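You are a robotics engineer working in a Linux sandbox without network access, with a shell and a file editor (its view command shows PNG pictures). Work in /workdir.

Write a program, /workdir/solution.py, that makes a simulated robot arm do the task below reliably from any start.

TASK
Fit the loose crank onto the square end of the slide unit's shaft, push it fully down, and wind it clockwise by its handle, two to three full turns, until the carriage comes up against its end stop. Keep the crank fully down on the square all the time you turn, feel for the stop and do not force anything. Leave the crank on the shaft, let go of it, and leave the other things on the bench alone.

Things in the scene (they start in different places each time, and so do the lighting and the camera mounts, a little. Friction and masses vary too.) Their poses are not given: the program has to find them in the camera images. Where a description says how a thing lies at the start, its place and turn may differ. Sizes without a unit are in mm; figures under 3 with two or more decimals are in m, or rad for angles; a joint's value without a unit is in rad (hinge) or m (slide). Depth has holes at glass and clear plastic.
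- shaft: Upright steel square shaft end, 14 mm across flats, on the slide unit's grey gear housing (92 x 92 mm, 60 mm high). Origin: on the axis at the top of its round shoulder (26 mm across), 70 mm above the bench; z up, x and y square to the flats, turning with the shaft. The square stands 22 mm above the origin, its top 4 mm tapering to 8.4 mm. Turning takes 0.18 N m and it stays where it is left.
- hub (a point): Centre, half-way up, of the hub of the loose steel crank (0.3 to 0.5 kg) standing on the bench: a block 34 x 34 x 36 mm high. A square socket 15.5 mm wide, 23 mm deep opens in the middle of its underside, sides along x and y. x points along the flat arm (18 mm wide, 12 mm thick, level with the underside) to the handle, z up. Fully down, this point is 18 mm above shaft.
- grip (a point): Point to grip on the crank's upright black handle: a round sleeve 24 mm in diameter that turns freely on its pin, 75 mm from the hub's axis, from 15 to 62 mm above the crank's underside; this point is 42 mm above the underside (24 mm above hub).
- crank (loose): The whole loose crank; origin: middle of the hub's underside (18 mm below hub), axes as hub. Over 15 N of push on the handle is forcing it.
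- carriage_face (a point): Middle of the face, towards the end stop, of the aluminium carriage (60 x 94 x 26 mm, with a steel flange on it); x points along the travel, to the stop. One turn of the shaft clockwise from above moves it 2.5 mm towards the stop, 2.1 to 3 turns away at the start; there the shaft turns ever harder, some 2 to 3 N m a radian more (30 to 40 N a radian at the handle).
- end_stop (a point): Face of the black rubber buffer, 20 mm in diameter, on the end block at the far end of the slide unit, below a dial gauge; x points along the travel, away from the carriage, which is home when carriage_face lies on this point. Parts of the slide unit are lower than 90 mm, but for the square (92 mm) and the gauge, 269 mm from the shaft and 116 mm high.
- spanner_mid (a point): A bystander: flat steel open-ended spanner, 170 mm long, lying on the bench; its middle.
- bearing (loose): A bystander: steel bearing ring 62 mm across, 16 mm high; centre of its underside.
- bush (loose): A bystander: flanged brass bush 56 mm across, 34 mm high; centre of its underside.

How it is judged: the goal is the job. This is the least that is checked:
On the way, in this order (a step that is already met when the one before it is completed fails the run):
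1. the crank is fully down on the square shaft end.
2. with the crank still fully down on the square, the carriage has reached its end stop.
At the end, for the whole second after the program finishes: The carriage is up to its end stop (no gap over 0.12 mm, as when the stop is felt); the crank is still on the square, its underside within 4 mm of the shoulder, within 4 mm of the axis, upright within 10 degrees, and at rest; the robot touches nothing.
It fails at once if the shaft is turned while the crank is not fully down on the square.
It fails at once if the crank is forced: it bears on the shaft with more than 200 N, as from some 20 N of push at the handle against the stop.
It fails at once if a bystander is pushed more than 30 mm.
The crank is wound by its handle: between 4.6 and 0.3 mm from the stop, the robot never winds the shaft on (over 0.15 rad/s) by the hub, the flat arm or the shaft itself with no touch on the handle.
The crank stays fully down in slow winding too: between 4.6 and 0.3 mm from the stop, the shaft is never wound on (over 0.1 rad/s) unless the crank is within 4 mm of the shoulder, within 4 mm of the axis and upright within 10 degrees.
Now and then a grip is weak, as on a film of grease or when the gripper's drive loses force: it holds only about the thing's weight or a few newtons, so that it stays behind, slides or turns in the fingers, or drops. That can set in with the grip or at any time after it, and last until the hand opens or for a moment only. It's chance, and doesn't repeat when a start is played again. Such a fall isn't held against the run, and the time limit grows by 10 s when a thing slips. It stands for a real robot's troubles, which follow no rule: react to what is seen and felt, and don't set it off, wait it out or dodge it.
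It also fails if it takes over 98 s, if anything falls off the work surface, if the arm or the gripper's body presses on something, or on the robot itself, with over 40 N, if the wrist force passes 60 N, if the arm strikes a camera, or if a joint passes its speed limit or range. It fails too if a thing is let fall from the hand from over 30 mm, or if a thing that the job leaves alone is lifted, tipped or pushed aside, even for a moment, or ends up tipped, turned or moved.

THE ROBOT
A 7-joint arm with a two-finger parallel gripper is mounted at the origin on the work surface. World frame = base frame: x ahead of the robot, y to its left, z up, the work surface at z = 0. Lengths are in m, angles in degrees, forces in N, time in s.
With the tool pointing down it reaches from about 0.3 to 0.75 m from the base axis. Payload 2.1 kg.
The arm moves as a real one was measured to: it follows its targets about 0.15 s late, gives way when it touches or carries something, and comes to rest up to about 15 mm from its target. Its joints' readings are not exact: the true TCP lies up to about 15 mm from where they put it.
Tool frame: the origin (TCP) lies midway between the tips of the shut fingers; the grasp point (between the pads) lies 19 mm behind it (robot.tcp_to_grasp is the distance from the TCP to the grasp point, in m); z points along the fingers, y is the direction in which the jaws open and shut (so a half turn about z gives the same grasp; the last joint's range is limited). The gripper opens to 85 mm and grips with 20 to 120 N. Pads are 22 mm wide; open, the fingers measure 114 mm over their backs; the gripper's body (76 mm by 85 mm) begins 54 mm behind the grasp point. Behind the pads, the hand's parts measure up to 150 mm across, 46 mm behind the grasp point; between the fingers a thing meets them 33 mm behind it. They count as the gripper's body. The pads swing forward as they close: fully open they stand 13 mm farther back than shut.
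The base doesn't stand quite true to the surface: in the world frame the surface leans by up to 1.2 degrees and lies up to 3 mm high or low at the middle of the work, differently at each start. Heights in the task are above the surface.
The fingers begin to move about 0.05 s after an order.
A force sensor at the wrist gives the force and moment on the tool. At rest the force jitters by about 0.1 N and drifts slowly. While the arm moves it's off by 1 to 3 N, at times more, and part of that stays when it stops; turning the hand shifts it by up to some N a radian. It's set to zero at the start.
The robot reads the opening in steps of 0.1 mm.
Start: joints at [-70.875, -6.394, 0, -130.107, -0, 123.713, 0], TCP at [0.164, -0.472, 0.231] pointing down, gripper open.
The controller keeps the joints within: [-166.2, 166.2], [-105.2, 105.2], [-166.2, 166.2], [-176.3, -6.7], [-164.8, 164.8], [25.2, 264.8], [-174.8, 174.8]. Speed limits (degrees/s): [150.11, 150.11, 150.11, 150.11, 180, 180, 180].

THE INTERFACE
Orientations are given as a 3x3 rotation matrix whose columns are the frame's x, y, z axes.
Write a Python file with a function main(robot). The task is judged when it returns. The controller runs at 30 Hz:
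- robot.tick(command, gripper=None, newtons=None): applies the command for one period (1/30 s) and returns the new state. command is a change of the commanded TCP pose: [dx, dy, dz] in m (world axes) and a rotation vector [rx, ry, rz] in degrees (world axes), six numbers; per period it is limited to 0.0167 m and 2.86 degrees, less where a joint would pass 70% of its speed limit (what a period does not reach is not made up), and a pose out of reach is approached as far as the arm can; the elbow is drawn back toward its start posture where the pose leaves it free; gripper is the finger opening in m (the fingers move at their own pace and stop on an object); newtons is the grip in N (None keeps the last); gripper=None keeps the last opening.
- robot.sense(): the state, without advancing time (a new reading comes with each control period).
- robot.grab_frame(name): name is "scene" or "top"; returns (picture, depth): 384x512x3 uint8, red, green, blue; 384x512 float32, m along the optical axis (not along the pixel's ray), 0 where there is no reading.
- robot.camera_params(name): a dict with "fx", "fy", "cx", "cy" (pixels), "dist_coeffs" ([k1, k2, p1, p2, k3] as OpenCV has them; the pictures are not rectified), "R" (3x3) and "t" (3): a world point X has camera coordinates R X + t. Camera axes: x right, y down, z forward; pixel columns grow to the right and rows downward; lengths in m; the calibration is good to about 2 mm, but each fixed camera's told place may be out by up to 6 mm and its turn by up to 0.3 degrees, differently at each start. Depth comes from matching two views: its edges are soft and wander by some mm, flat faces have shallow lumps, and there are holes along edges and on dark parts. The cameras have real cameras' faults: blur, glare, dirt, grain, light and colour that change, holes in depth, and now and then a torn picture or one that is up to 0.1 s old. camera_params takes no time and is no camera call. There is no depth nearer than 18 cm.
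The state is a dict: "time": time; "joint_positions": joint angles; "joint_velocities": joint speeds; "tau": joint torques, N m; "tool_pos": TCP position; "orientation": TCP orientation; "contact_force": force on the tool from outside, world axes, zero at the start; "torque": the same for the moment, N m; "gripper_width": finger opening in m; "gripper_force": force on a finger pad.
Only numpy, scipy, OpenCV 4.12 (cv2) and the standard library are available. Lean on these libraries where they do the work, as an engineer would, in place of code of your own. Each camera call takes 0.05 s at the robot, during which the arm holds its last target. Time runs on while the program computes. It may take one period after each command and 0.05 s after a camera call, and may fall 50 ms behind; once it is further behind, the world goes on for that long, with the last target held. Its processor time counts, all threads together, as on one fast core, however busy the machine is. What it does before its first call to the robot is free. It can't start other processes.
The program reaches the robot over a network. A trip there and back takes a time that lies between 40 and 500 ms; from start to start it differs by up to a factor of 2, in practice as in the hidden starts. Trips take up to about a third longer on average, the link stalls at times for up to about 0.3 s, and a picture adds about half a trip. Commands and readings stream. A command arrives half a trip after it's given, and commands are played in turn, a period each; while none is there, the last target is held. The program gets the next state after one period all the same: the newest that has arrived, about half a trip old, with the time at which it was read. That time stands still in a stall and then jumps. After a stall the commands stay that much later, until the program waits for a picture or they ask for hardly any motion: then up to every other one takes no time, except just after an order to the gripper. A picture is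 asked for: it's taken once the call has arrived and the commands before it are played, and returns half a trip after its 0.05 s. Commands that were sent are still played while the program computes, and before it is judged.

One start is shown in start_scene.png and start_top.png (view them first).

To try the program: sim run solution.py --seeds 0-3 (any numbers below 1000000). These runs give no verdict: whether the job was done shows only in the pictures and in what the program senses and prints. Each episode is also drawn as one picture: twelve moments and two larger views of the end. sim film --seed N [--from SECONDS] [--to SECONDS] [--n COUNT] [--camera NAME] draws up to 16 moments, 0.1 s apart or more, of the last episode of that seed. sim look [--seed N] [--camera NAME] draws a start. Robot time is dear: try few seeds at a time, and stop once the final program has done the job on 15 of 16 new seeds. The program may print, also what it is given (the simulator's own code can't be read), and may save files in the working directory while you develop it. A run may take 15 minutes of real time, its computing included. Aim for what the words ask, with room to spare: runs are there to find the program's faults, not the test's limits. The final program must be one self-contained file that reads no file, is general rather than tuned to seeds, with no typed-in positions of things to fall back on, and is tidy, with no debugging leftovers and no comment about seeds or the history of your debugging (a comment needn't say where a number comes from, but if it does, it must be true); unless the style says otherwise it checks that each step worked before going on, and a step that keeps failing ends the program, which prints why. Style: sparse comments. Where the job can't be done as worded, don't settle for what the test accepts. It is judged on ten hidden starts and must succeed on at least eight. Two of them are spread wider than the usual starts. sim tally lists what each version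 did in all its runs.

View /workdir/start_scene.png

View /workdir/start_top.png

```bash
cd /workdir; ls -la; sim --help; sim run --help; sim look --help; sim film --help; nproc; python3 -c "import cv2,scipy,numpy;print(cv2.__version__,scipy.__version__,numpy.__version__)"; python3 -c "import matplotlib"
```

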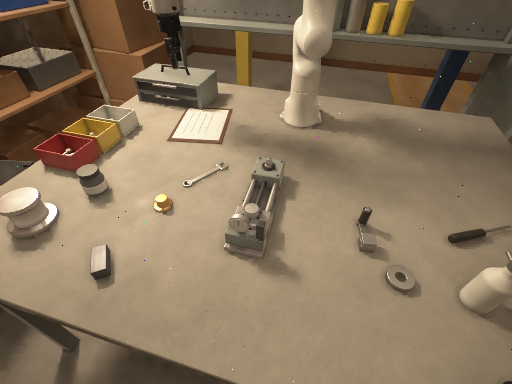

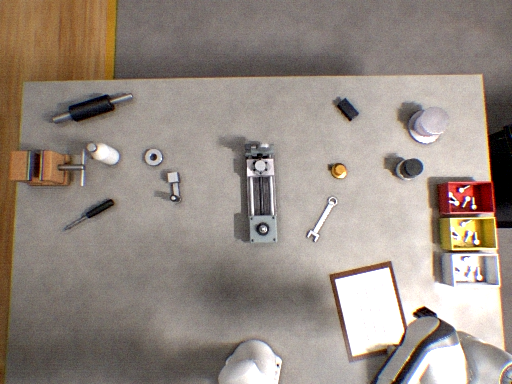

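```text
total 556
drwxr-xr-x  3 agent agent   4096 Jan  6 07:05 .
drwxr-xr-x 23 root  root    4096 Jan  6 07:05 ..
drwxr-xr-x  2 agent agent   4096 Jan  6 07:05 pics
-rw-r--r--  1 agent agent 207773 Jan  1  1970 start_scene.png
-rw-r--r--  1 agent agent 344512 Jan  1  1970 start_top.png
usage: sim [-h] {run,look,film,tally} ...

positional arguments:
  {run,look,film,tally}

options:
  -h, --help            show this help message and exit
usage: sim run [-h] [--seeds SEEDS] [--film] program

positional arguments:
  program

options:
  -h, --help     show this help message and exit
  --seeds SEEDS
  --film
usage: sim look [-h] [--seed SEED] [--camera CAMERA]

options:
  -h, --help       show this help message and exit
  --seed SEED
  --camera CAMERA
usage: sim film [-h] [--seed SEED] [--from START] [--to STOP] [--n N]
                [--camera CAMERA]

options:
  -h, --help       show this help message and exit
  --seed SEED
  --from START
  --to STOP
  --n N
  --camera CAMERA
4
4.12.0 1.16.1 2.3.5
Traceback (most recent call last):
  File "<string>", line 1, in <module>
    import matplotlib
ModuleNotFoundError: No module named 'matplotlib'
```

```bash
cd /workdir; mkdir -p data; cat > probe.py <<'E'
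import numpy as np, pickle, time, os, glob
def main(robot):
    d={}
    s=robot.sense(); print(s); print(robot.tcp_to_grasp, [a for a in dir(robot) if not a.startswith('_')])
    for n in ('scene','top'):
        d[n]=dict(p=robot.camera_params(n),f=[])
        for i in range(5):
            d[n]['f'].append(robot.grab_frame(n)); print(n,robot.sense()['time'])
        print(d[n]['p'])
    k=len(glob.glob('/workdir/data/p*.pkl'))
    pickle.dump(d,open('/workdir/data/p_%d.pkl'%int(abs(d['top']['p']['t'][0])*1e6),'wb'))
    print('saved',int(abs(d['top']['p']['t'][0])*1e6))
E
sim run probe.py --seeds 0-3; ls data pics; sim tally
```

```text
seed 0: ran (3.3 s)
  peaks (forces smoothed over 0.04 s; joint_speed as a share of its limit): {'wrist_N': 0.05, 'joint_speed': 0.0}
  printed:
    {'time': 0.0, 'joint_positions': array([-7.08749948e+01, -6.12796942e+00,  1.92356035e-04, -1.30054429e+02,
           -1.70298167e-06,  1.23718425e+02,  1.92884798e-04]), 'joint_velocities': array([-0.18928562, -0.08351468, -0.16234979, -0.00363035,  0.08211312,
            0.29115521,  0.07320529]), 'tau': array([ -0.13407986, -27.5491873 ,  -0.17973513,  23.40108179,
             0.65482037,   2.5209386 ,  -0.05124783]), 'tool_pos': array([ 0.16379978, -0.47235377,  0.22941699]), 'orientation': array([[ 3.27628092e-01, -9.44806021e-01, -1.18995961e-03],
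           [-9.44799793e-01, -3.27630253e-01,  3.43034786e-03],
           [-3.63088008e-03,  3.95269951e-07, -9.99993408e-01]]), 'contact_force': array([0., 0., 0.]), 'torque': array([-0.00137955, -0.00089234, -0.00207506]), 'gripper_force': 0.0, 'gripper_width': 0.085407}
    0.0187 ['IKError', 'camera_params', 'grab_frame', 'sense', 'tcp_to_grasp', 'tick']
    scene 0.1417
    scene 0.375
    scene 0.575
    scene 0.7667
    scene 0.9583
    {'fx': 264.21333333333337, 'fy': 264.21333333333337, 'cx': 255.5, 'cy': 191.5, 'dist_coeffs': array([-0.0033,  0.0014,  0.    ,  0.    ,  0.    ]), 'R': array([[-0.27522414,  0.96121177,  0.01798912],
           [ 0.68554389,  0.20934176, -0.69728445],
           [-0.67400389, -0.17957718, -0.71656876]]), 't': array([ 0.18562946, -0.33617676,  1.16795536])}
    top 1.1583
    top 1.3333
    top 1.525
    top 1.775
    top 1.95
    {'fx': 347.904, 'fy': 347.456, 'cx': 258.196, 'cy': 191.476, 'dist_coeffs': array([-5.412e-02,  6.110e-02, -9.800e-04, -9.000e-05, -2.060e-02]), 'R': array([[-0.00734304, -0.99993182, -0.00907884],
           [-0.99422729,  0.00827243, -0.10697504],
           [ 0.10704285,  0.0082409 , -0.99422026]]), 't': array([-0.04140015,  0.58539246,  1.15208979])}
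    saved 41400
seed 1: ran (2.73 s)
  peaks (forces smoothed over 0.04 s; joint_speed as a share of its limit): {'wrist_N': 0.08, 'joint_speed': 0.0}
  printed:
    {'time': 0.0, 'joint_positions': array([-7.08748687e+01, -6.12846919e+00,  1.64742130e-05, -1.30054728e+02,
            2.80131815e-05,  1.23718678e+02, -4.45518945e-05]), 'joint_velocities': array([-0.17081565,  0.01383461,  0.20393961,  0.15118924,  0.10500829,
            0.15070184,  0.05990409]), 'tau': array([  0.39724734, -27.65449653,   0.41726716,  23.40247093,
             0.70383791,   2.52704291,  -0.05226392]), 'tool_pos': array([ 0.16379947, -0.47235379,  0.22941938]), 'orientation': array([[ 3.27630942e-01, -9.44805037e-01, -1.18664676e-03],
           [-9.44798836e-01, -3.27633091e-01,  3.42312076e-03],
           [-3.62296648e-03, -3.77807509e-07, -9.99993437e-01]]), 'contact_force': array([0., 0., 0.]), 'torque': array([ 0.00204769, -0.00468503,  0.00138611]), 'gripper_force': 0.0, 'gripper_width': 0.085407}
    0.0187 ['IKError', 'camera_params', 'grab_frame', 'sense', 'tcp_to_grasp', 'tick']
    scene 0.1083
    scene 0.25
    scene 0.4
    scene 0.55
    scene 0.6667
    {'fx': 264.21333333333337, 'fy': 264.21333333333337, 'cx': 255.5, 'cy': 191.5, 'dist_coeffs': array([-0.0033,  0.0014,  0.    ,  0.    ,  0.    ]), 'R': array([[-0.21739664,  0.97604628,  0.00850668],
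           [ 0.66577785,  0.15465178, -0.72994704],
           [-0.71377766, -0.15302447, -0.68345077]]), 't': array([ 0.14707123, -0.33158708,  1.160273  ])}
    top 0.825
    top 0.975
    top 1.1167
    top 1.2583
    top 1.3917
    {'fx': 347.904, 'fy': 347.456, 'cx': 258.196, 'cy': 191.476, 'dist_coeffs': array([-5.412e-02,  6.110e-02, -9.800e-04, -9.000e-05, -2.060e-02]), 'R': array([[-2.04220777e-02, -9.99791350e-01, -4.42750661e-04],
           [-9.94850907e-01,  2.03651289e-02, -9.92820968e-02],
           [ 9.92703982e-02, -1.58707579e-03, -9.95059229e-01]]), 't': array([-0.02074656,  0.58016586,  1.17697254])}
    saved 20746
seed 2: ran (3.06 s)
  peaks (forces smoothed over 0.04 s; joint_speed as a share of its limit): {'wrist_N': 0.05, 'joint_speed': 0.0}
  printed:
    {'time': 0.0, 'joint_positions': array([-7.08747016e+01, -6.12772061e+00,  9.85901006e-05, -1.30054411e+02,
           -1.14309884e-04,  1.23718897e+02,  3.65064273e-05]), 'joint_velocities': array([ 0.11082581,  0.09811305,  0.1210389 , -0.12006117,  0.08275318,
            0.06316212,  0.00730095]), 'tau': array([ -0.25863907, -27.51031419,  -0.36604349,  23.41172831,
             0.66769272,   2.5270618 ,  -0.10598312]), 'tool_pos': array([ 0.16380176, -0.4723552 ,  0.22941568]), 'orientation': array([[ 3.27635006e-01, -9.44803623e-01, -1.18997378e-03],
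           [-9.44797412e-01, -3.27637167e-01,  3.42589378e-03],
           [-3.62667650e-03,  1.84141502e-06, -9.99993424e-01]]), 'contact_force': array([0., 0., 0.]), 'torque': array([ 0.0005157 ,  0.00269046, -0.00146533]), 'gripper_force': 0.0, 'gripper_width': 0.085407}
    0.0187 ['IKError', 'camera_params', 'grab_frame', 'sense', 'tcp_to_grasp', 'tick']
    scene 0.225
    scene 0.3917
    scene 0.5583
    scene 0.7167
    scene 0.8917
    {'fx': 264.21333333333337, 'fy': 264.21333333333337, 'cx': 255.5, 'cy': 191.5, 'dist_coeffs': array([-0.0033,  0.0014,  0.    ,  0.    ,  0.    ]), 'R': array([[-0.2858257 ,  0.95827168, -0.00436538],
           [ 0.67760605,  0.19888561, -0.70802158],
           [-0.67760882, -0.20532877, -0.7061773 ]]), 't': array([ 0.20940351, -0.34386973,  1.16932406])}
    top 1.0583
    top 1.225
    top 1.3833
    top 1.55
    top 1.7
    {'fx': 347.904, 'fy': 347.456, 'cx': 258.196, 'cy': 191.476, 'dist_coeffs': array([-5.412e-02,  6.110e-02, -9.800e-04, -9.000e-05, -2.060e-02]), 'R': array([[ 0.01205369, -0.99984708,  0.01266947],
           [-0.99330356, -0.01342885, -0.11475061],
           [ 0.1149032 , -0.01120147, -0.99331354]]), 't': array([-0.05367016,  0.58454147,  1.17291058])}
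    saved 53670
seed 3: ran (2.74 s)
  peaks (forces smoothed over 0.04 s; joint_speed as a share of its limit): {'wrist_N': 0.09, 'joint_speed': 0.0}
  printed:
    {'time': 0.0, 'joint_positions': array([-7.08748245e+01, -6.12887279e+00, -2.20222467e-05, -1.30054446e+02,
            2.07110132e-04,  1.23718534e+02,  7.35714541e-05]), 'joint_velocities': array([ 0.02145178,  0.09802107, -0.0462109 , -0.13450214, -0.00947113,
           -0.12629222, -0.01441342]), 'tau': array([ -0.54173219, -27.81575045,  -0.70145586,  23.24131843,
             0.65596233,   2.52828757,  -0.04035671]), 'tool_pos': array([ 0.16380077, -0.47235559,  0.22942491]), 'orientation': array([[ 3.27627465e-01, -9.44806250e-01, -1.18102064e-03],
           [-9.44800078e-01, -3.27629593e-01,  3.41505001e-03],
           [-3.61349791e-03, -3.03578621e-06, -9.99993471e-01]]), 'contact_force': array([0., 0., 0.]), 'torque': array([-0.00136283, -0.00189458, -0.00289714]), 'gripper_force': 0.0, 'gripper_width': 0.085407}
    0.0187 ['IKError', 'camera_params', 'grab_frame', 'sense', 'tcp_to_grasp', 'tick']
    scene 0.1167
    scene 0.2667
    scene 0.4083
    scene 0.55
    scene 0.7
    {'fx': 264.21333333333337, 'fy': 264.21333333333337, 'cx': 255.5, 'cy': 191.5, 'dist_coeffs': array([-0.0033,  0.0014,  0.    ,  0.    ,  0.    ]), 'R': array([[-0.26373998,  0.96457617, -0.00583315],
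           [ 0.69685783,  0.18635062, -0.69257679],
           [-0.66695606, -0.18672506, -0.72132057]]), 't': array([ 0.19478313, -0.3581868 ,  1.16119805])}
    top 0.8333
    top 0.9833
    top 1.1333
    top 1.275
    top 1.4167
    {'fx': 347.904, 'fy': 347.456, 'cx': 258.196, 'cy': 191.476, 'dist_coeffs': array([-5.412e-02,  6.110e-02, -9.800e-04, -9.000e-05, -2.060e-02]), 'R': array([[ 0.02356958, -0.99963158, -0.01346011],
           [-0.99453148, -0.02207485, -0.10207763],
           [ 0.1017429 ,  0.01579243, -0.99468537]]), 't': array([-0.03248539,  0.56255994,  1.17692053])}
    saved 32485
4 run
data:
p_20746.pkl
p_32485.pkl
p_41400.pkl
p_53670.pkl

pics:
version 1, probe.py: 4 runs, on seeds 0-3; peak wrist force 0 N, highest fall 0 mm, largest shift of a thing to be left alone 0 mm
The program as it stands hasn't run.
```

```bash
cd /workdir; cat > viz.py <<'E'
import numpy as np, cv2, pickle, sys
def rays(p):
    K=np.array([[p['fx'],0,p['cx']],[0,p['fy'],p['cy']],[0,0,1]])
    u,v=np.meshgrid(np.arange(512.),np.arange(384.))
    n=cv2.undistortPoints(np.stack([u,v],-1).reshape(-1,1,2),K,np.array(p['dist_coeffs'])).reshape(384,512,2)
    return np.dstack([n,np.ones((384,512))])
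def cloud(p,d): return (rays(p)*d[...,None]-p['t'])@p['R']
if __name__=='__main__':
  for name in ['41400','20746','53670','32485']:
    d=pickle.load(open(f'data/p_{name}.pkl','rb'))
    rows=[]
    for n,(x0,x1,y0,y1) in (('top',(130,390,110,280)),('scene',(160,420,130,300))):
        f=d[n]['f']; im=np.median([a[0] for a in f],0).astype(np.uint8)
        D=np.array([a[1] for a in f]); D[D==0]=np.nan
        D=np.nanmedian(D,0); P=cloud(d[n]['p'],D)
        z=cv2.applyColorMap(np.clip((np.nan_to_num(P[...,2])+.015)/.13*255,0,255).astype(np.uint8),cv2.COLORMAP_TURBO); z[np.isnan(D)]=0
        rows.append(np.hstack([cv2.resize(a[y0:y1,x0:x1],None,fx=3.5,fy=3.5,interpolation=i) for a,i in ((im[...,::-1],cv2.INTER_CUBIC),(z,cv2.INTER_NEAREST))]))
        print(n,-d[n]['p']['R'].T@d[n]['p']['t'])
    cv2.imwrite(f'v_{name}.png',np.vstack(rows))
E
python3 viz.py 2>/dev/null; ls pics
```

View /workdir/v_41400.png

View /workdir/v_20746.png

View /workdir/v_53670.png

View /workdir/v_32485.png

```text
top [ 0.45838618 -0.05573421  1.20767752]
scene [1.06876009 0.10168475 0.59917019]
top [ 0.45991631 -0.03068944  1.22874829]
scene [1.08091308 0.08528237 0.54969739]
top [ 0.44650287 -0.03267391  1.23282442]
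scene [1.08520541 0.10782116 0.58319704]
top [ 0.44050593 -0.03864143  1.22765316]
scene [1.07544545 0.09568995 0.59066038]
```

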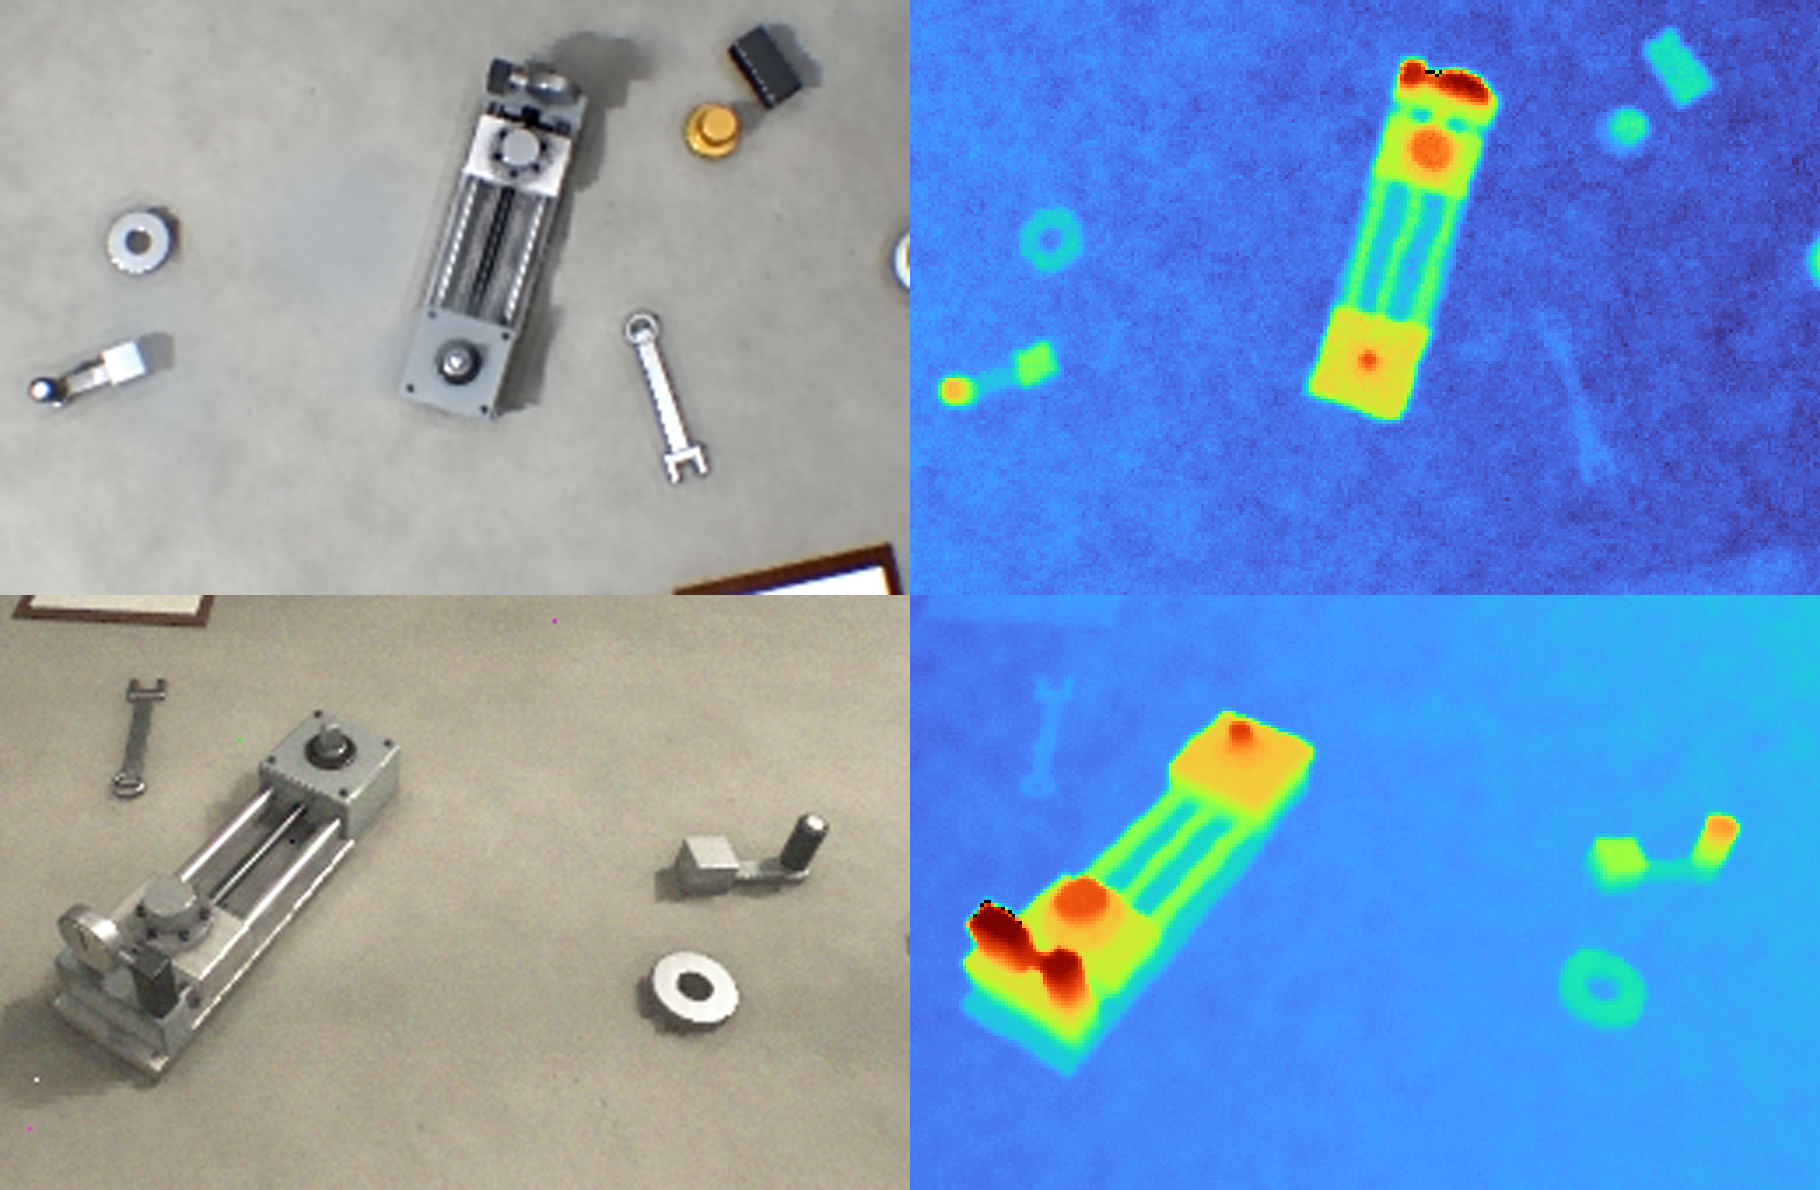

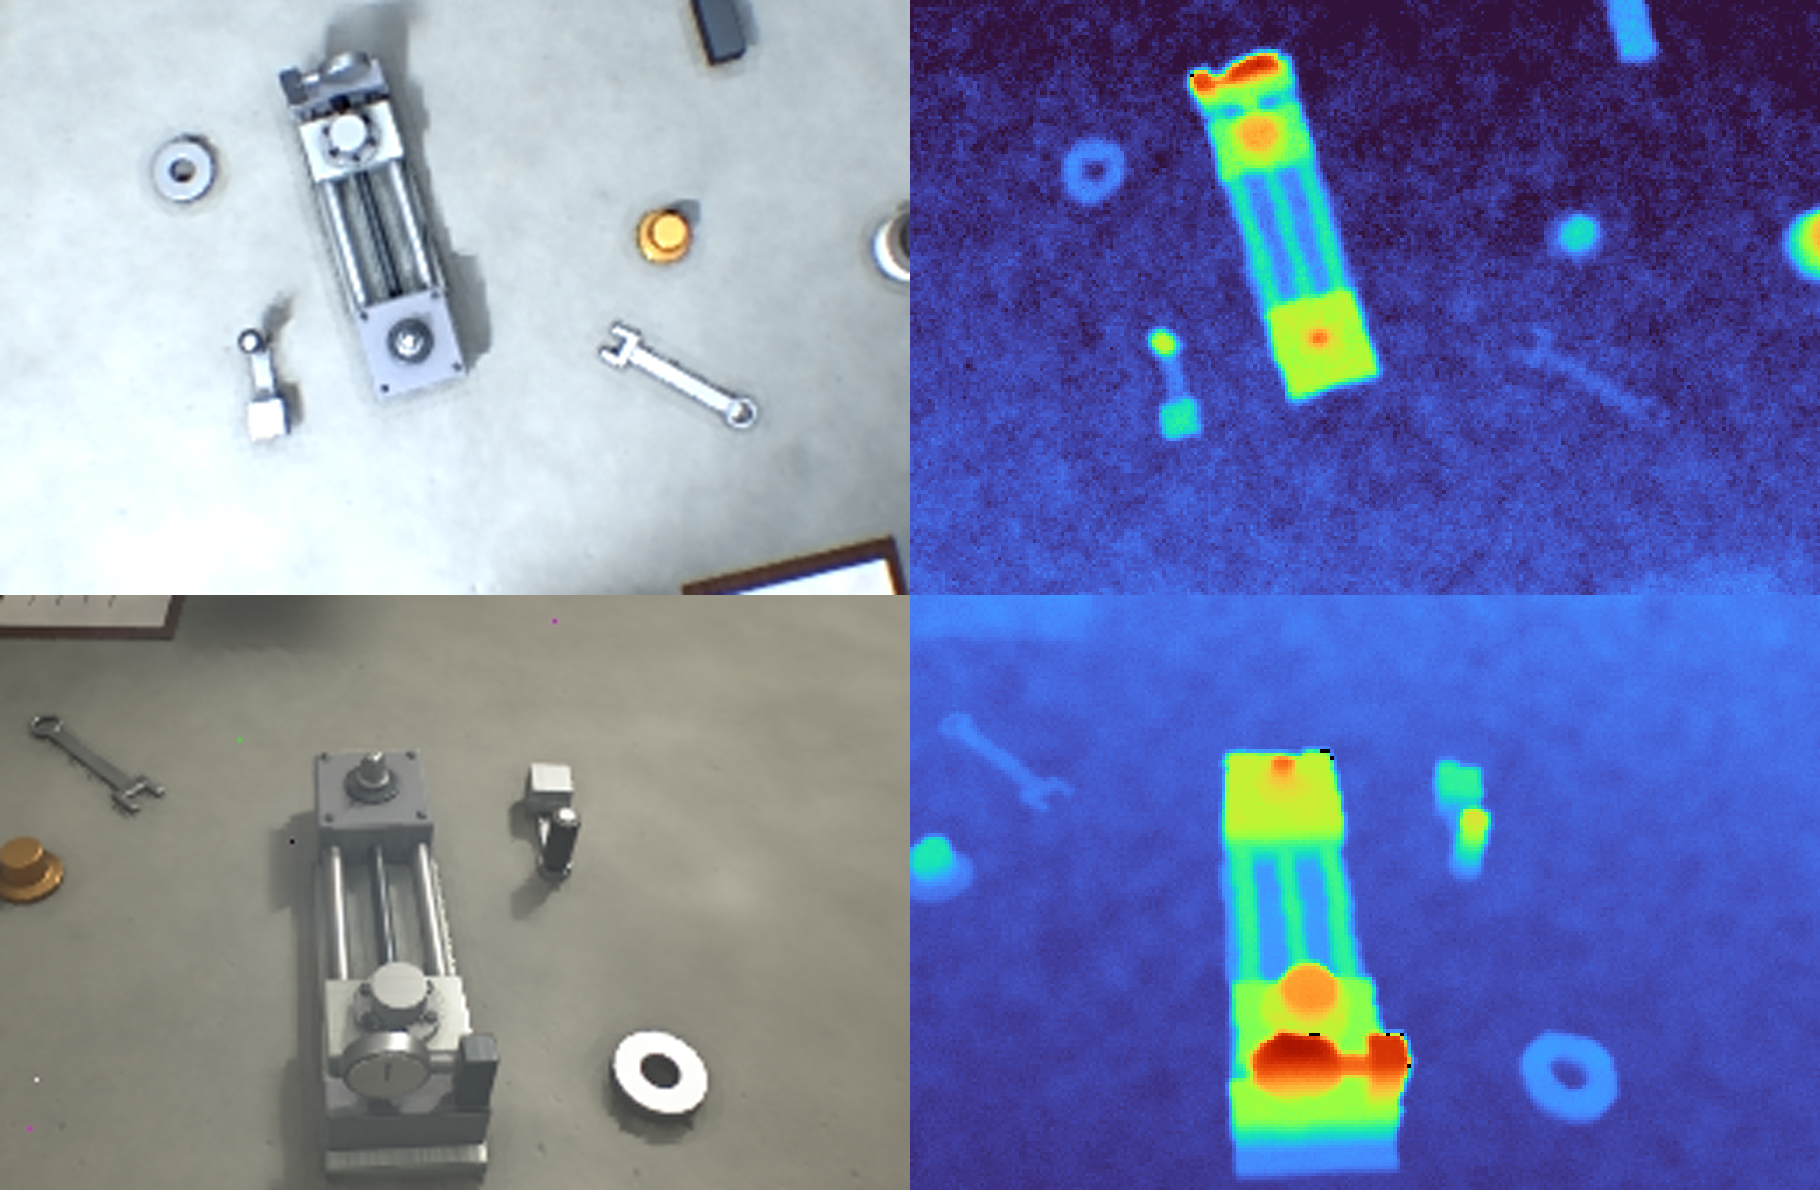

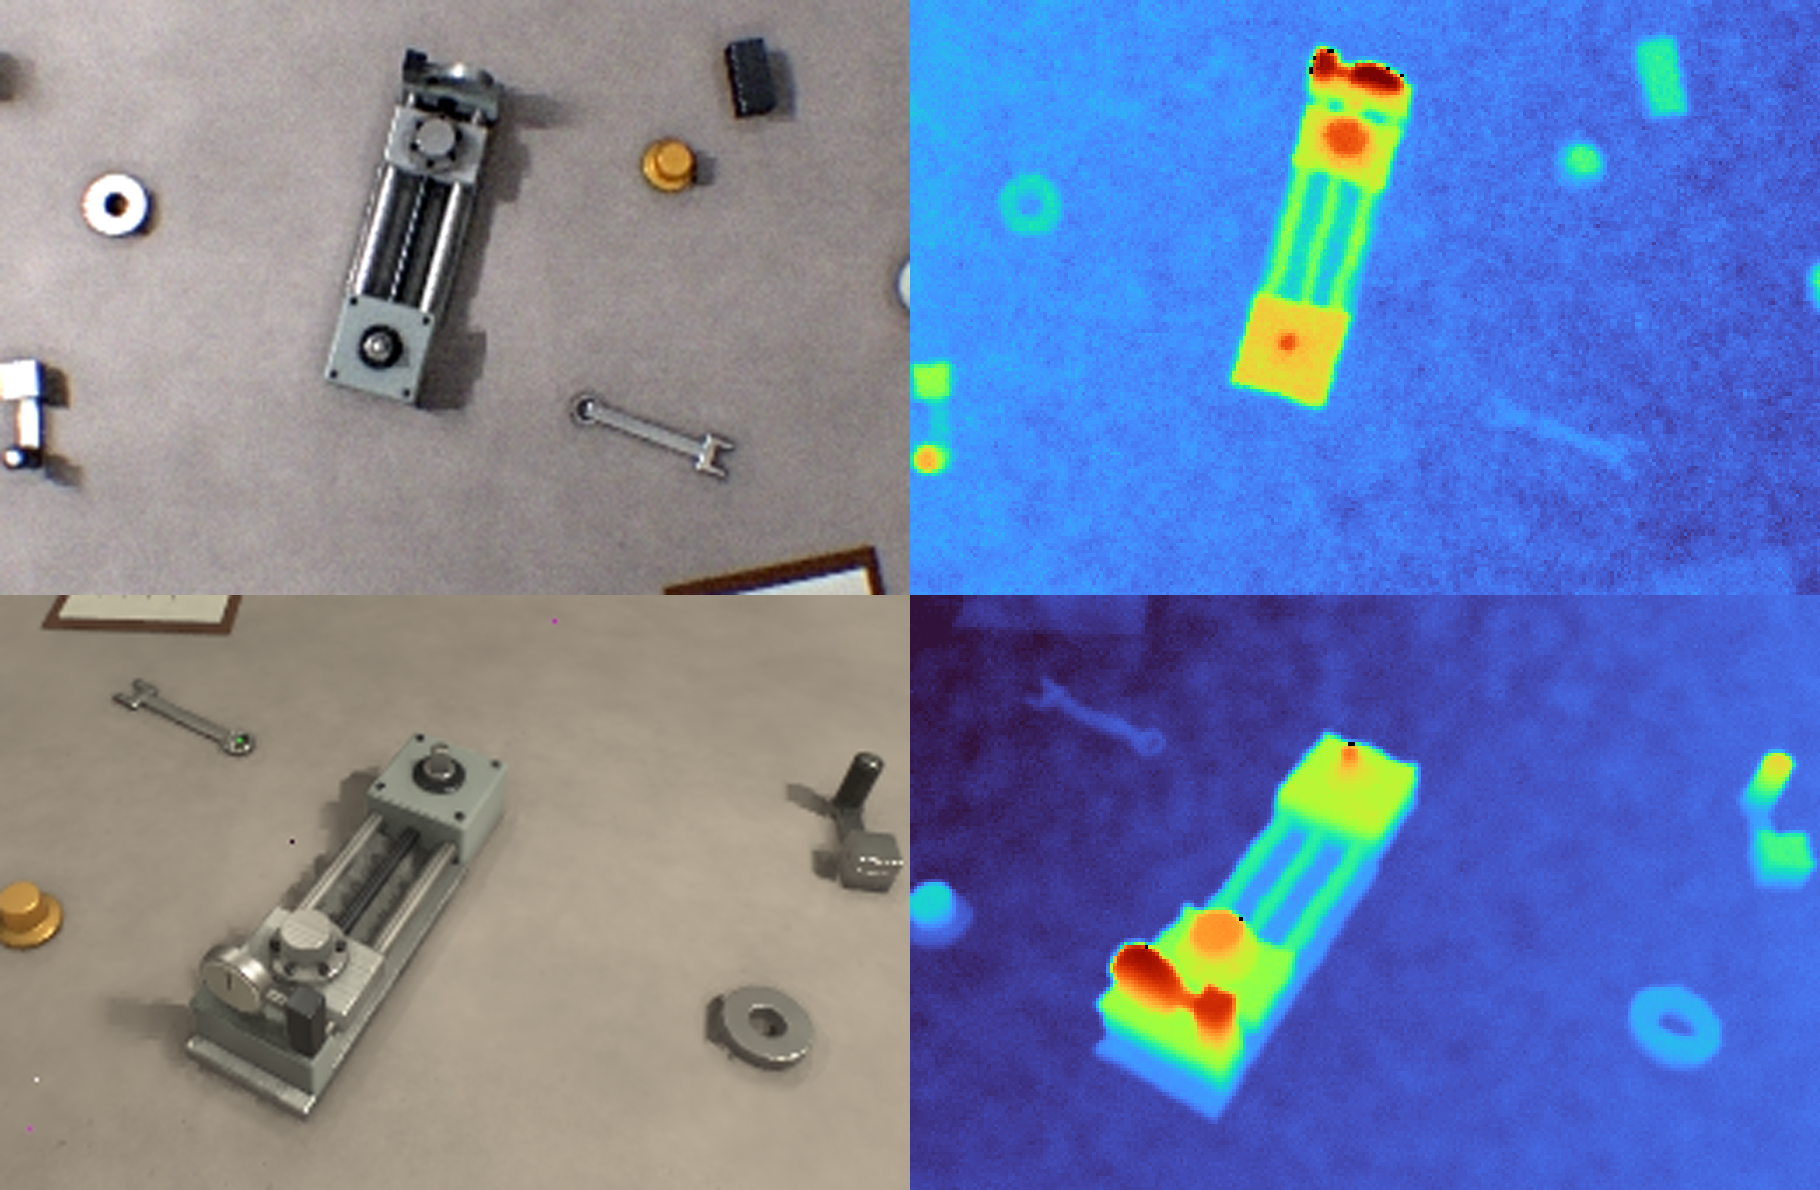

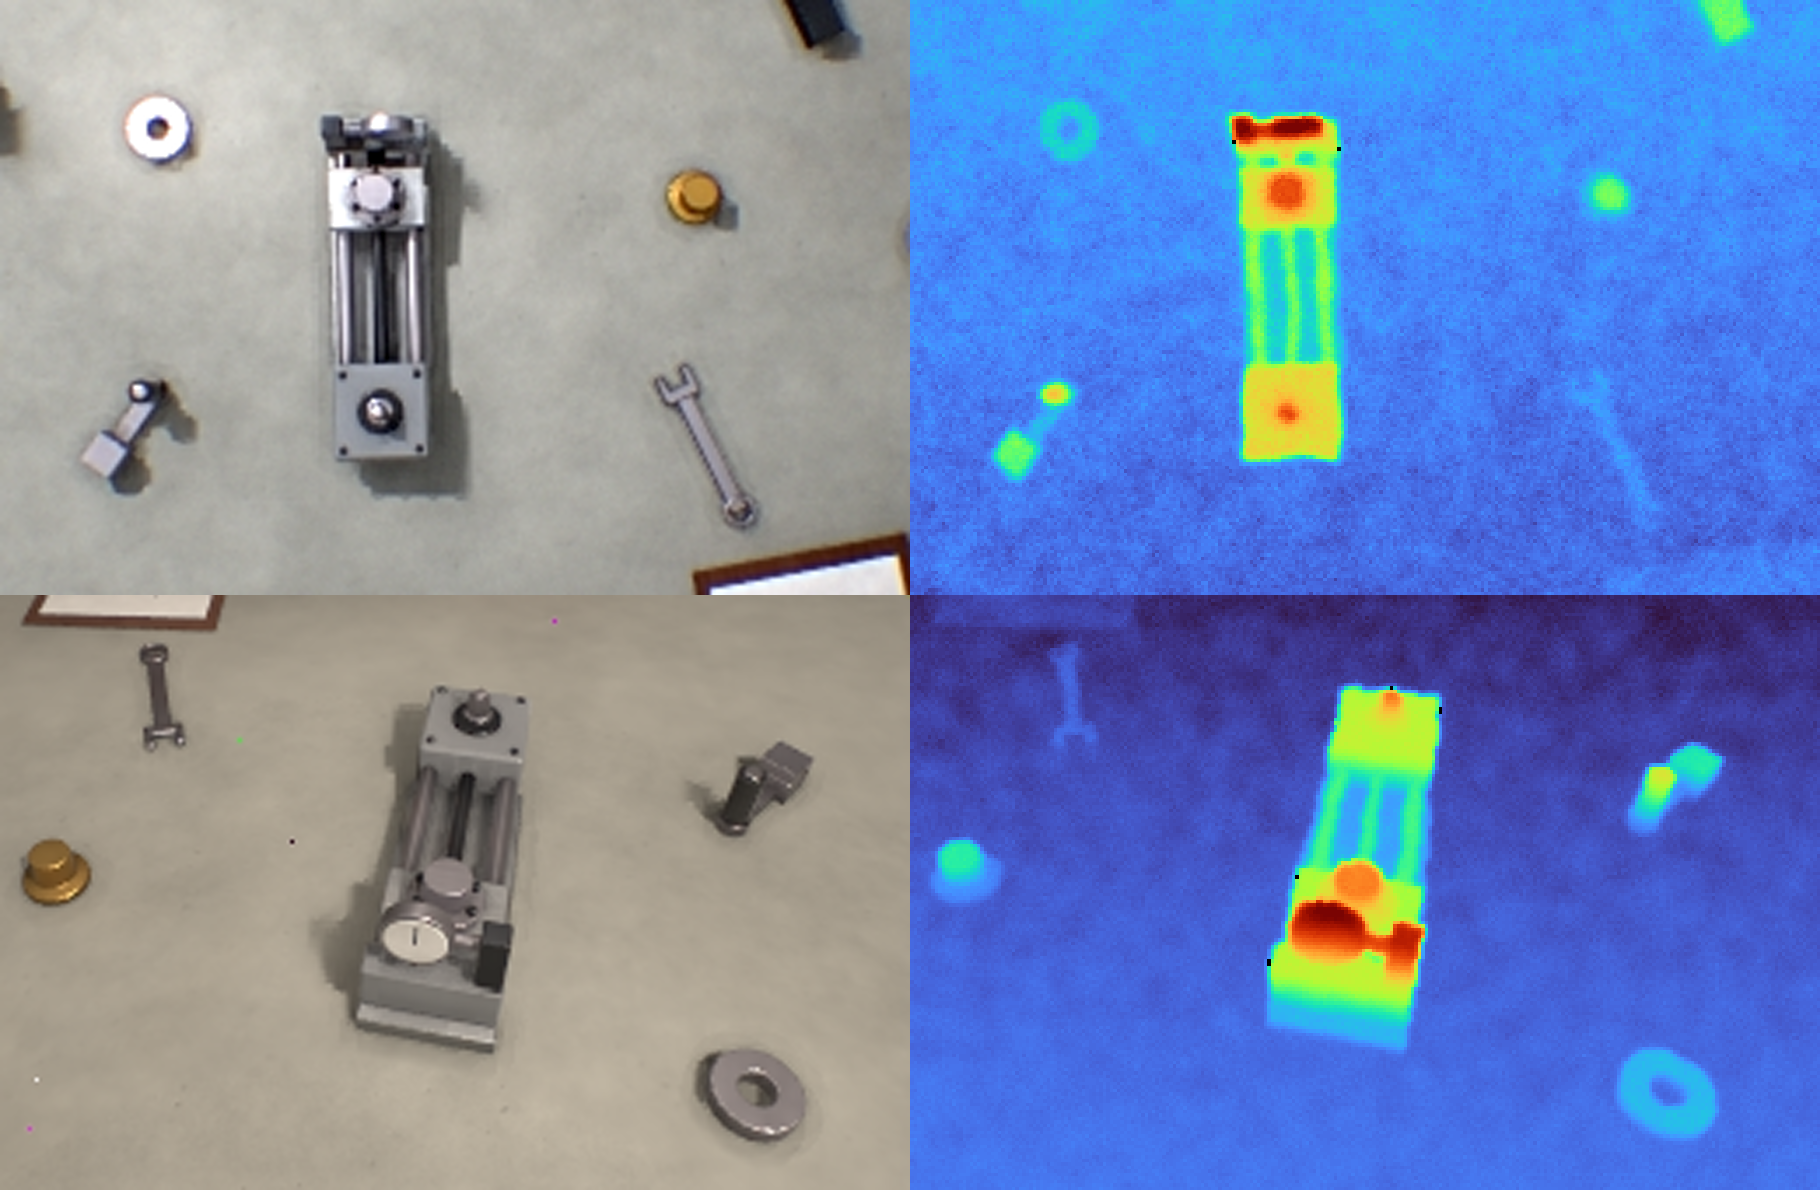

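```bash
cd /workdir; cat > vis.py <<'E'
import numpy as np, cv2
from scipy.optimize import least_squares
from scipy.spatial.transform import Rotation as Rot
CELL=0.003; X0,X1,Y0,Y1=0.15,0.90,-0.55,0.55
def rz(a):
    c,s=np.cos(a),np.sin(a); return np.array([[c,-s,0],[s,c,0],[0,0,1.]])
class Cam:
    def __init__(s,p):
        s.K=np.array([[p['fx'],0,p['cx']],[0,p['fy'],p['cy']],[0,0,1]]); s.dist=np.array(p['dist_coeffs'],float)
        s.R=np.array(p['R']); s.t=np.array(p['t']); s.eye=-s.R.T@s.t
        u,v=np.meshgrid(np.arange(512.),np.arange(384.))
        n=cv2.undistortPoints(np.stack([u,v],-1).reshape(-1,1,2),s.K,s.dist).reshape(384,512,2)
        s.rays=np.dstack([n,np.ones((384,512))])@s.R
    def cloud(s,d): return s.eye+s.rays*d[...,None]
    def project(s,P):
        return cv2.projectPoints(np.asarray(P,float).reshape(-1,3),cv2.Rodrigues(s.R)[0],s.t,s.K,s.dist)[0].reshape(-1,2)
def fuse(fr):
    D=np.sort(np.array([np.where(f[1]>0,f[1],np.inf) for f in fr]),0); n=np.isfinite(D).sum(0)
    a=np.take_along_axis(D,(np.maximum(n-1,0)//2)[None],0)[0]; b=np.take_along_axis(D,np.minimum(n//2,len(fr)-1)[None],0)[0]
    d=(a+b)/2; d[n==0]=np.nan
    return np.median([f[0] for f in fr],0).astype(np.float32),d
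def plane(P):
    P=P[::3,::3].reshape(-1,3); P=P[(P[:,0]>.25)&(P[:,0]<.75)&(abs(P[:,1])<.4)&(abs(P[:,2])<.04)]
    A=np.c_[P[:,:2],np.ones(len(P))]; k=np.ones(len(P),bool)
    for tol in (.012,.006,.004,.004):
        c=np.linalg.lstsq(A[k],P[k,2],rcond=None)[0]; k=abs(A@c-P[:,2])<tol
    return c
def hmap(P,c):
    P=P.reshape(-1,3); P=P[np.isfinite(P[:,2])]
    h=P[:,2]-P[:,:2]@c[:2]-c[2]
    i=np.rint((P[:,0]-X0)/CELL).astype(int); j=np.rint((P[:,1]-Y0)/CELL).astype(int)
    n,m=int((X1-X0)/CELL),int((Y1-Y0)/CELL); k=(i>=0)&(i<n)&(j>=0)&(j<m)
    idx=i[k]*m+j[k]
    S=np.bincount(idx,np.clip(h[k],-.005,.13),n*m).reshape(n,m).astype(np.float32); W=np.bincount(idx,None,n*m).reshape(n,m).astype(np.float32)
    g=lambda a,s:cv2.GaussianBlur(a,(0,0),s)
    return (g(S,.6)+.01*g(S,2.5))/(g(W,.6)+.01*g(W,2.5)+1e-9)
E
cat > t1.py <<'E'
from vis import *
import pickle
for name in ['41400','20746','53670','32485']:
    d=pickle.load(open(f'data/p_{name}.pkl','rb'))
    for n in ('top','scene'):
        c=Cam(d[n]['p']); im,D=fuse(d[n]['f']); P=c.cloud(D); pl=plane(P)
        h=P[...,2]-P[...,:2]@pl[:2]-pl[2]
        k=(P[...,0]>.25)&(P[...,0]<.75)&(abs(P[...,1])<.4)&(abs(h)<.006)
        dd=(d[n]['f'][0][1]-d[n]['f'][1][1])[k]
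        print(name,n,np.round(np.degrees(pl[:2]),2),round(1e3*(pl@[.45,0,1]),1),'resid',round(h[k].std()*1e3,2),'temporal',round(np.median(abs(dd))*1.48/1.41*1e3,2), 'smooth',round(cv2.blur(np.where(k,np.nan_to_num(h),0),(9,9))[k].std()*1e3,2))
d=pickle.load(open(f'data/p_41400.pkl','rb'))
rows=[]
for n,(x0,x1,y0,y1) in (('top',(240,280,195,235)),('scene',(235,275,155,195))):
  rows.append(np.hstack([cv2.resize(f[0][y0:y1,x0:x1,::-1],None,fx=8,fy=8,interpolation=cv2.INTER_NEAREST) for f in d[n]['f']]))
  rows.append(np.hstack([cv2.resize(cv2.applyColorMap(np.clip((Cam(d[n]['p']).cloud(f[1])[y0:y1,x0:x1,2]+.01)/.11*255,0,255).astype(np.uint8),cv2.COLORMAP_TURBO),None,fx=8,fy=8,interpolation=cv2.INTER_NEAREST) for f in d[n]['f']]))
cv2.imwrite('a.png',np.vstack(rows))
E
python3 t1.py
```

View /workdir/a.png

```text
41400 top [-0.06  0.7 ] 3.0 resid 2.05 temporal 3.24 smooth 0.88
41400 scene [-0.31  0.83] 9.4 resid 1.18 temporal 1.53 smooth 0.63
20746 top [-1.13  0.16] -5.7 resid 2.15 temporal 3.38 smooth 0.92
20746 scene [-0.96 -0.01] -1.5 resid 1.11 temporal 1.5 smooth 0.58
53670 top [0.31 0.82] 5.3 resid 2.12 temporal 3.38 smooth 0.9
53670 scene [0.13 1.02] -5.8 resid 1.15 temporal 1.57 smooth 0.59
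32485 top [1.07 0.1 ] 4.5 resid 2.13 temporal 3.38 smooth 0.93
32485 scene [1.2  0.22] -5.2 resid 1.18 temporal 1.52 smooth 0.62
```

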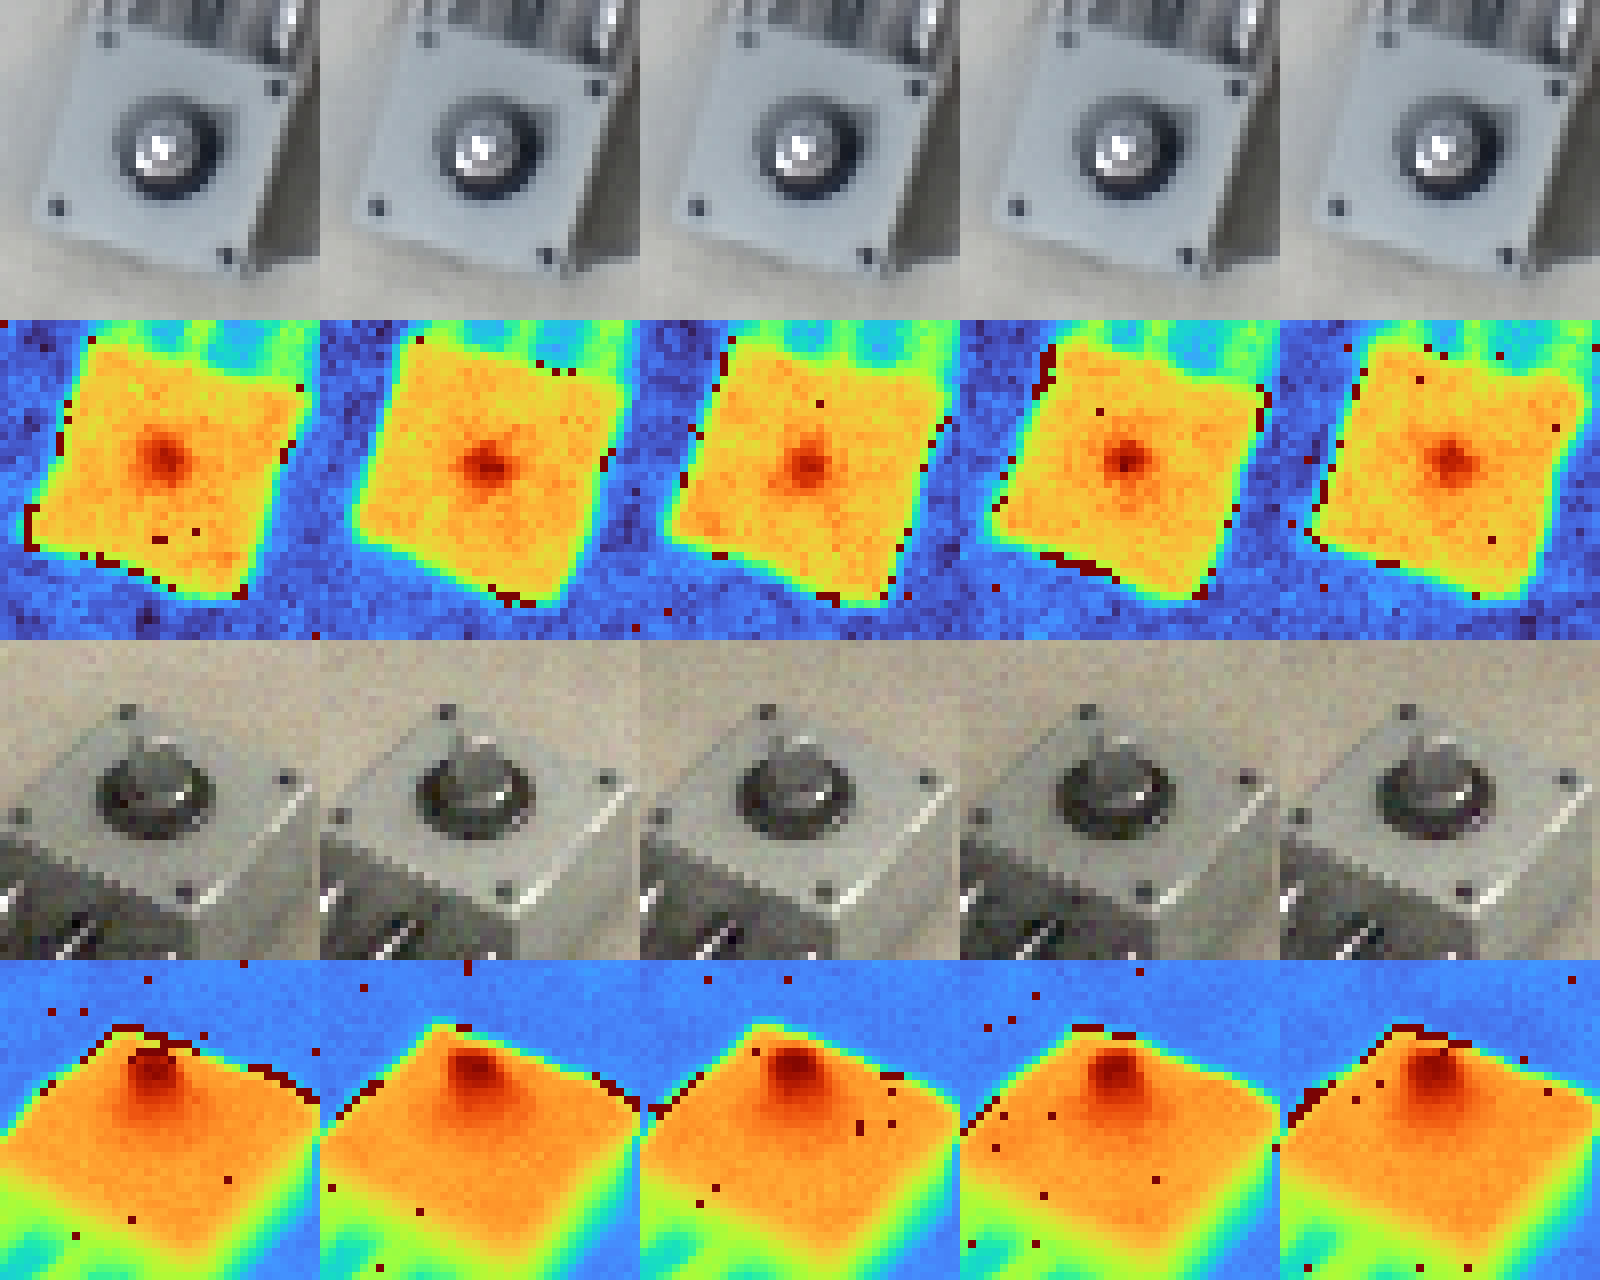

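```bash
cd /workdir; cat >> vis.py <<'E'
# primitives: ('box', centre, half sizes) or ('cyl', centre, (r, r, half height)), mm
def box(x0,x1,y0,y1,z0,z1): return ('box',np.array([x0,y0,z0])*1e-3,np.array([x1,y1,z1])*1e-3)
def cyl(x,y,r,z0,z1): return ('cyl',np.array([x-r,y-r,z0])*1e-3,np.array([x+r,y+r,z1])*1e-3)
CRANK=[box(-17,17,-17,17,0,36),box(0,75,-9,9,0,12),cyl(75,0,12,0,64)]
HOUSING=[box(-46,46,-46,46,0,60),cyl(0,0,20,60,63),cyl(0,0,13,60,70),cyl(0,0,7.5,70,91)]
UNIT=HOUSING+[box(46,280,-46,46,0,25),box(180,280,-47,47,0,55),box(262,276,-25,25,0,110)]
def top_height(model,x,y):
    h=np.zeros(x.shape,np.float32)
    for kind,lo,hi in model:
        c,r=(lo+hi)/2,(hi-lo)/2
        k=(abs(x-c[0])<=r[0])&(abs(y-c[1])<=r[1]) if kind=='box' else np.hypot(x-c[0],y-c[1])<=r[0]
        h[k]=np.maximum(h[k],hi[2])
    return h
def match(H,model,mid,half,step,shrink):
    H=cv2.resize(H,None,fx=1/shrink,fy=1/shrink,interpolation=cv2.INTER_AREA); cell=CELL*shrink
    n=int(np.hypot(*half)/cell)+1; g=np.arange(-n,n+1)*cell; gx,gy=np.meshgrid(g,g,indexing='ij')
    H=cv2.copyMakeBorder(H,n,n,n,n,cv2.BORDER_CONSTANT,value=0)
    best=(np.inf,)
    for a in np.radians(np.arange(0,360,step)):
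        x,y=np.cos(a)*gx+np.sin(a)*gy,-np.sin(a)*gx+np.cos(a)*gy
        M=((abs(x)<half[0])&(abs(y)<half[1])).astype(np.float32)
        T=cv2.GaussianBlur(top_height(model,x+mid,y),(0,0),.004/cell)*M
        e=(cv2.matchTemplate(H*H,M,cv2.TM_CCORR)-2*cv2.matchTemplate(H,T,cv2.TM_CCORR))/(T*T).sum()+1
        i,j=np.unravel_index(e.argmin(),e.shape)
        if e[i,j]<best[0]:
            off=(shrink-1)*CELL/2
            best=(e[i,j],X0+off+i*cell-mid*np.cos(a),Y0+off+j*cell-mid*np.sin(a),a)
    return best
def cast(model,o,d):
    """o: ray origin, d: rays, both in the model's frame"""
    out=np.full(d.shape[:-1],np.inf,np.float32); inv=1/np.where(abs(d)<1e-9,1e-9,d)
    for kind,lo,hi in model:
        a,b=(lo-o)*inv,(hi-o)*inv
        n,f=np.minimum(a,b),np.maximum(a,b)
        if kind=='box': n,f=n.max(-1),f.min(-1)
        else:
            q=o[:2]-(lo+hi)[:2]/2; r=(hi[0]-lo[0])/2
            A=d[...,0]**2+d[...,1]**2; B=d[...,:2]@q; disc=B*B-A*(q@q-r*r); s=np.sqrt(np.maximum(disc,0))
            n,f=np.maximum(n[...,2],(-B-s)/A),np.where(disc>0,np.minimum(f[...,2],(-B+s)/A),-1)
        out=np.where((n<f)&(n<out),n,out)
    return out
E
cat > t2.py <<'E'
from vis import *
import pickle,time
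cv2.setNumThreads(1)
for name in ['41400','20746','53670','32485']:
    d=pickle.load(open(f'data/p_{name}.pkl','rb'))
    for n in ('top','scene'):
        c=Cam(d[n]['p']); im,D=fuse(d[n]['f']); P=c.cloud(D); pl=plane(P); t=time.time()
        H=hmap(P,pl)
        print(name,n,np.round(match(H,UNIT,.117,(.185,.065),6,3),3),np.round(match(H,CRANK,.035,(.066,.03),10,2),3),time.time()-t)
E
python3 t2.py
```

```text
41400 top [ 0.169  0.519 -0.052  5.969] [0.159 0.511 0.271 1.92 ] 0.04546546936035156
41400 scene [ 0.241  0.501 -0.052  5.969] [0.38  0.482 0.508 5.236] 0.040587663650512695
20746 top [0.176 0.537 0.002 0.314] [0.088 0.453 0.147 0.175] 0.040866851806640625
20746 scene [ 0.208  0.528 -0.007  0.314] [0.462 0.453 0.141 0.175] 0.041600704193115234
53670 top [0.18  0.525 0.017 6.074] [0.201 0.486 0.382 3.316] 0.04057717323303223
53670 scene [0.239 0.516 0.017 6.074] [0.438 0.572 0.46  1.571] 0.039887189865112305
32485 top [0.14  0.441 0.047 0.   ] [0.113 0.385 0.315 5.76 ] 0.04072690010070801
32485 scene [0.2   0.441 0.056 0.   ] [0.419 0.385 0.315 5.76 ] 0.040036916732788086
```

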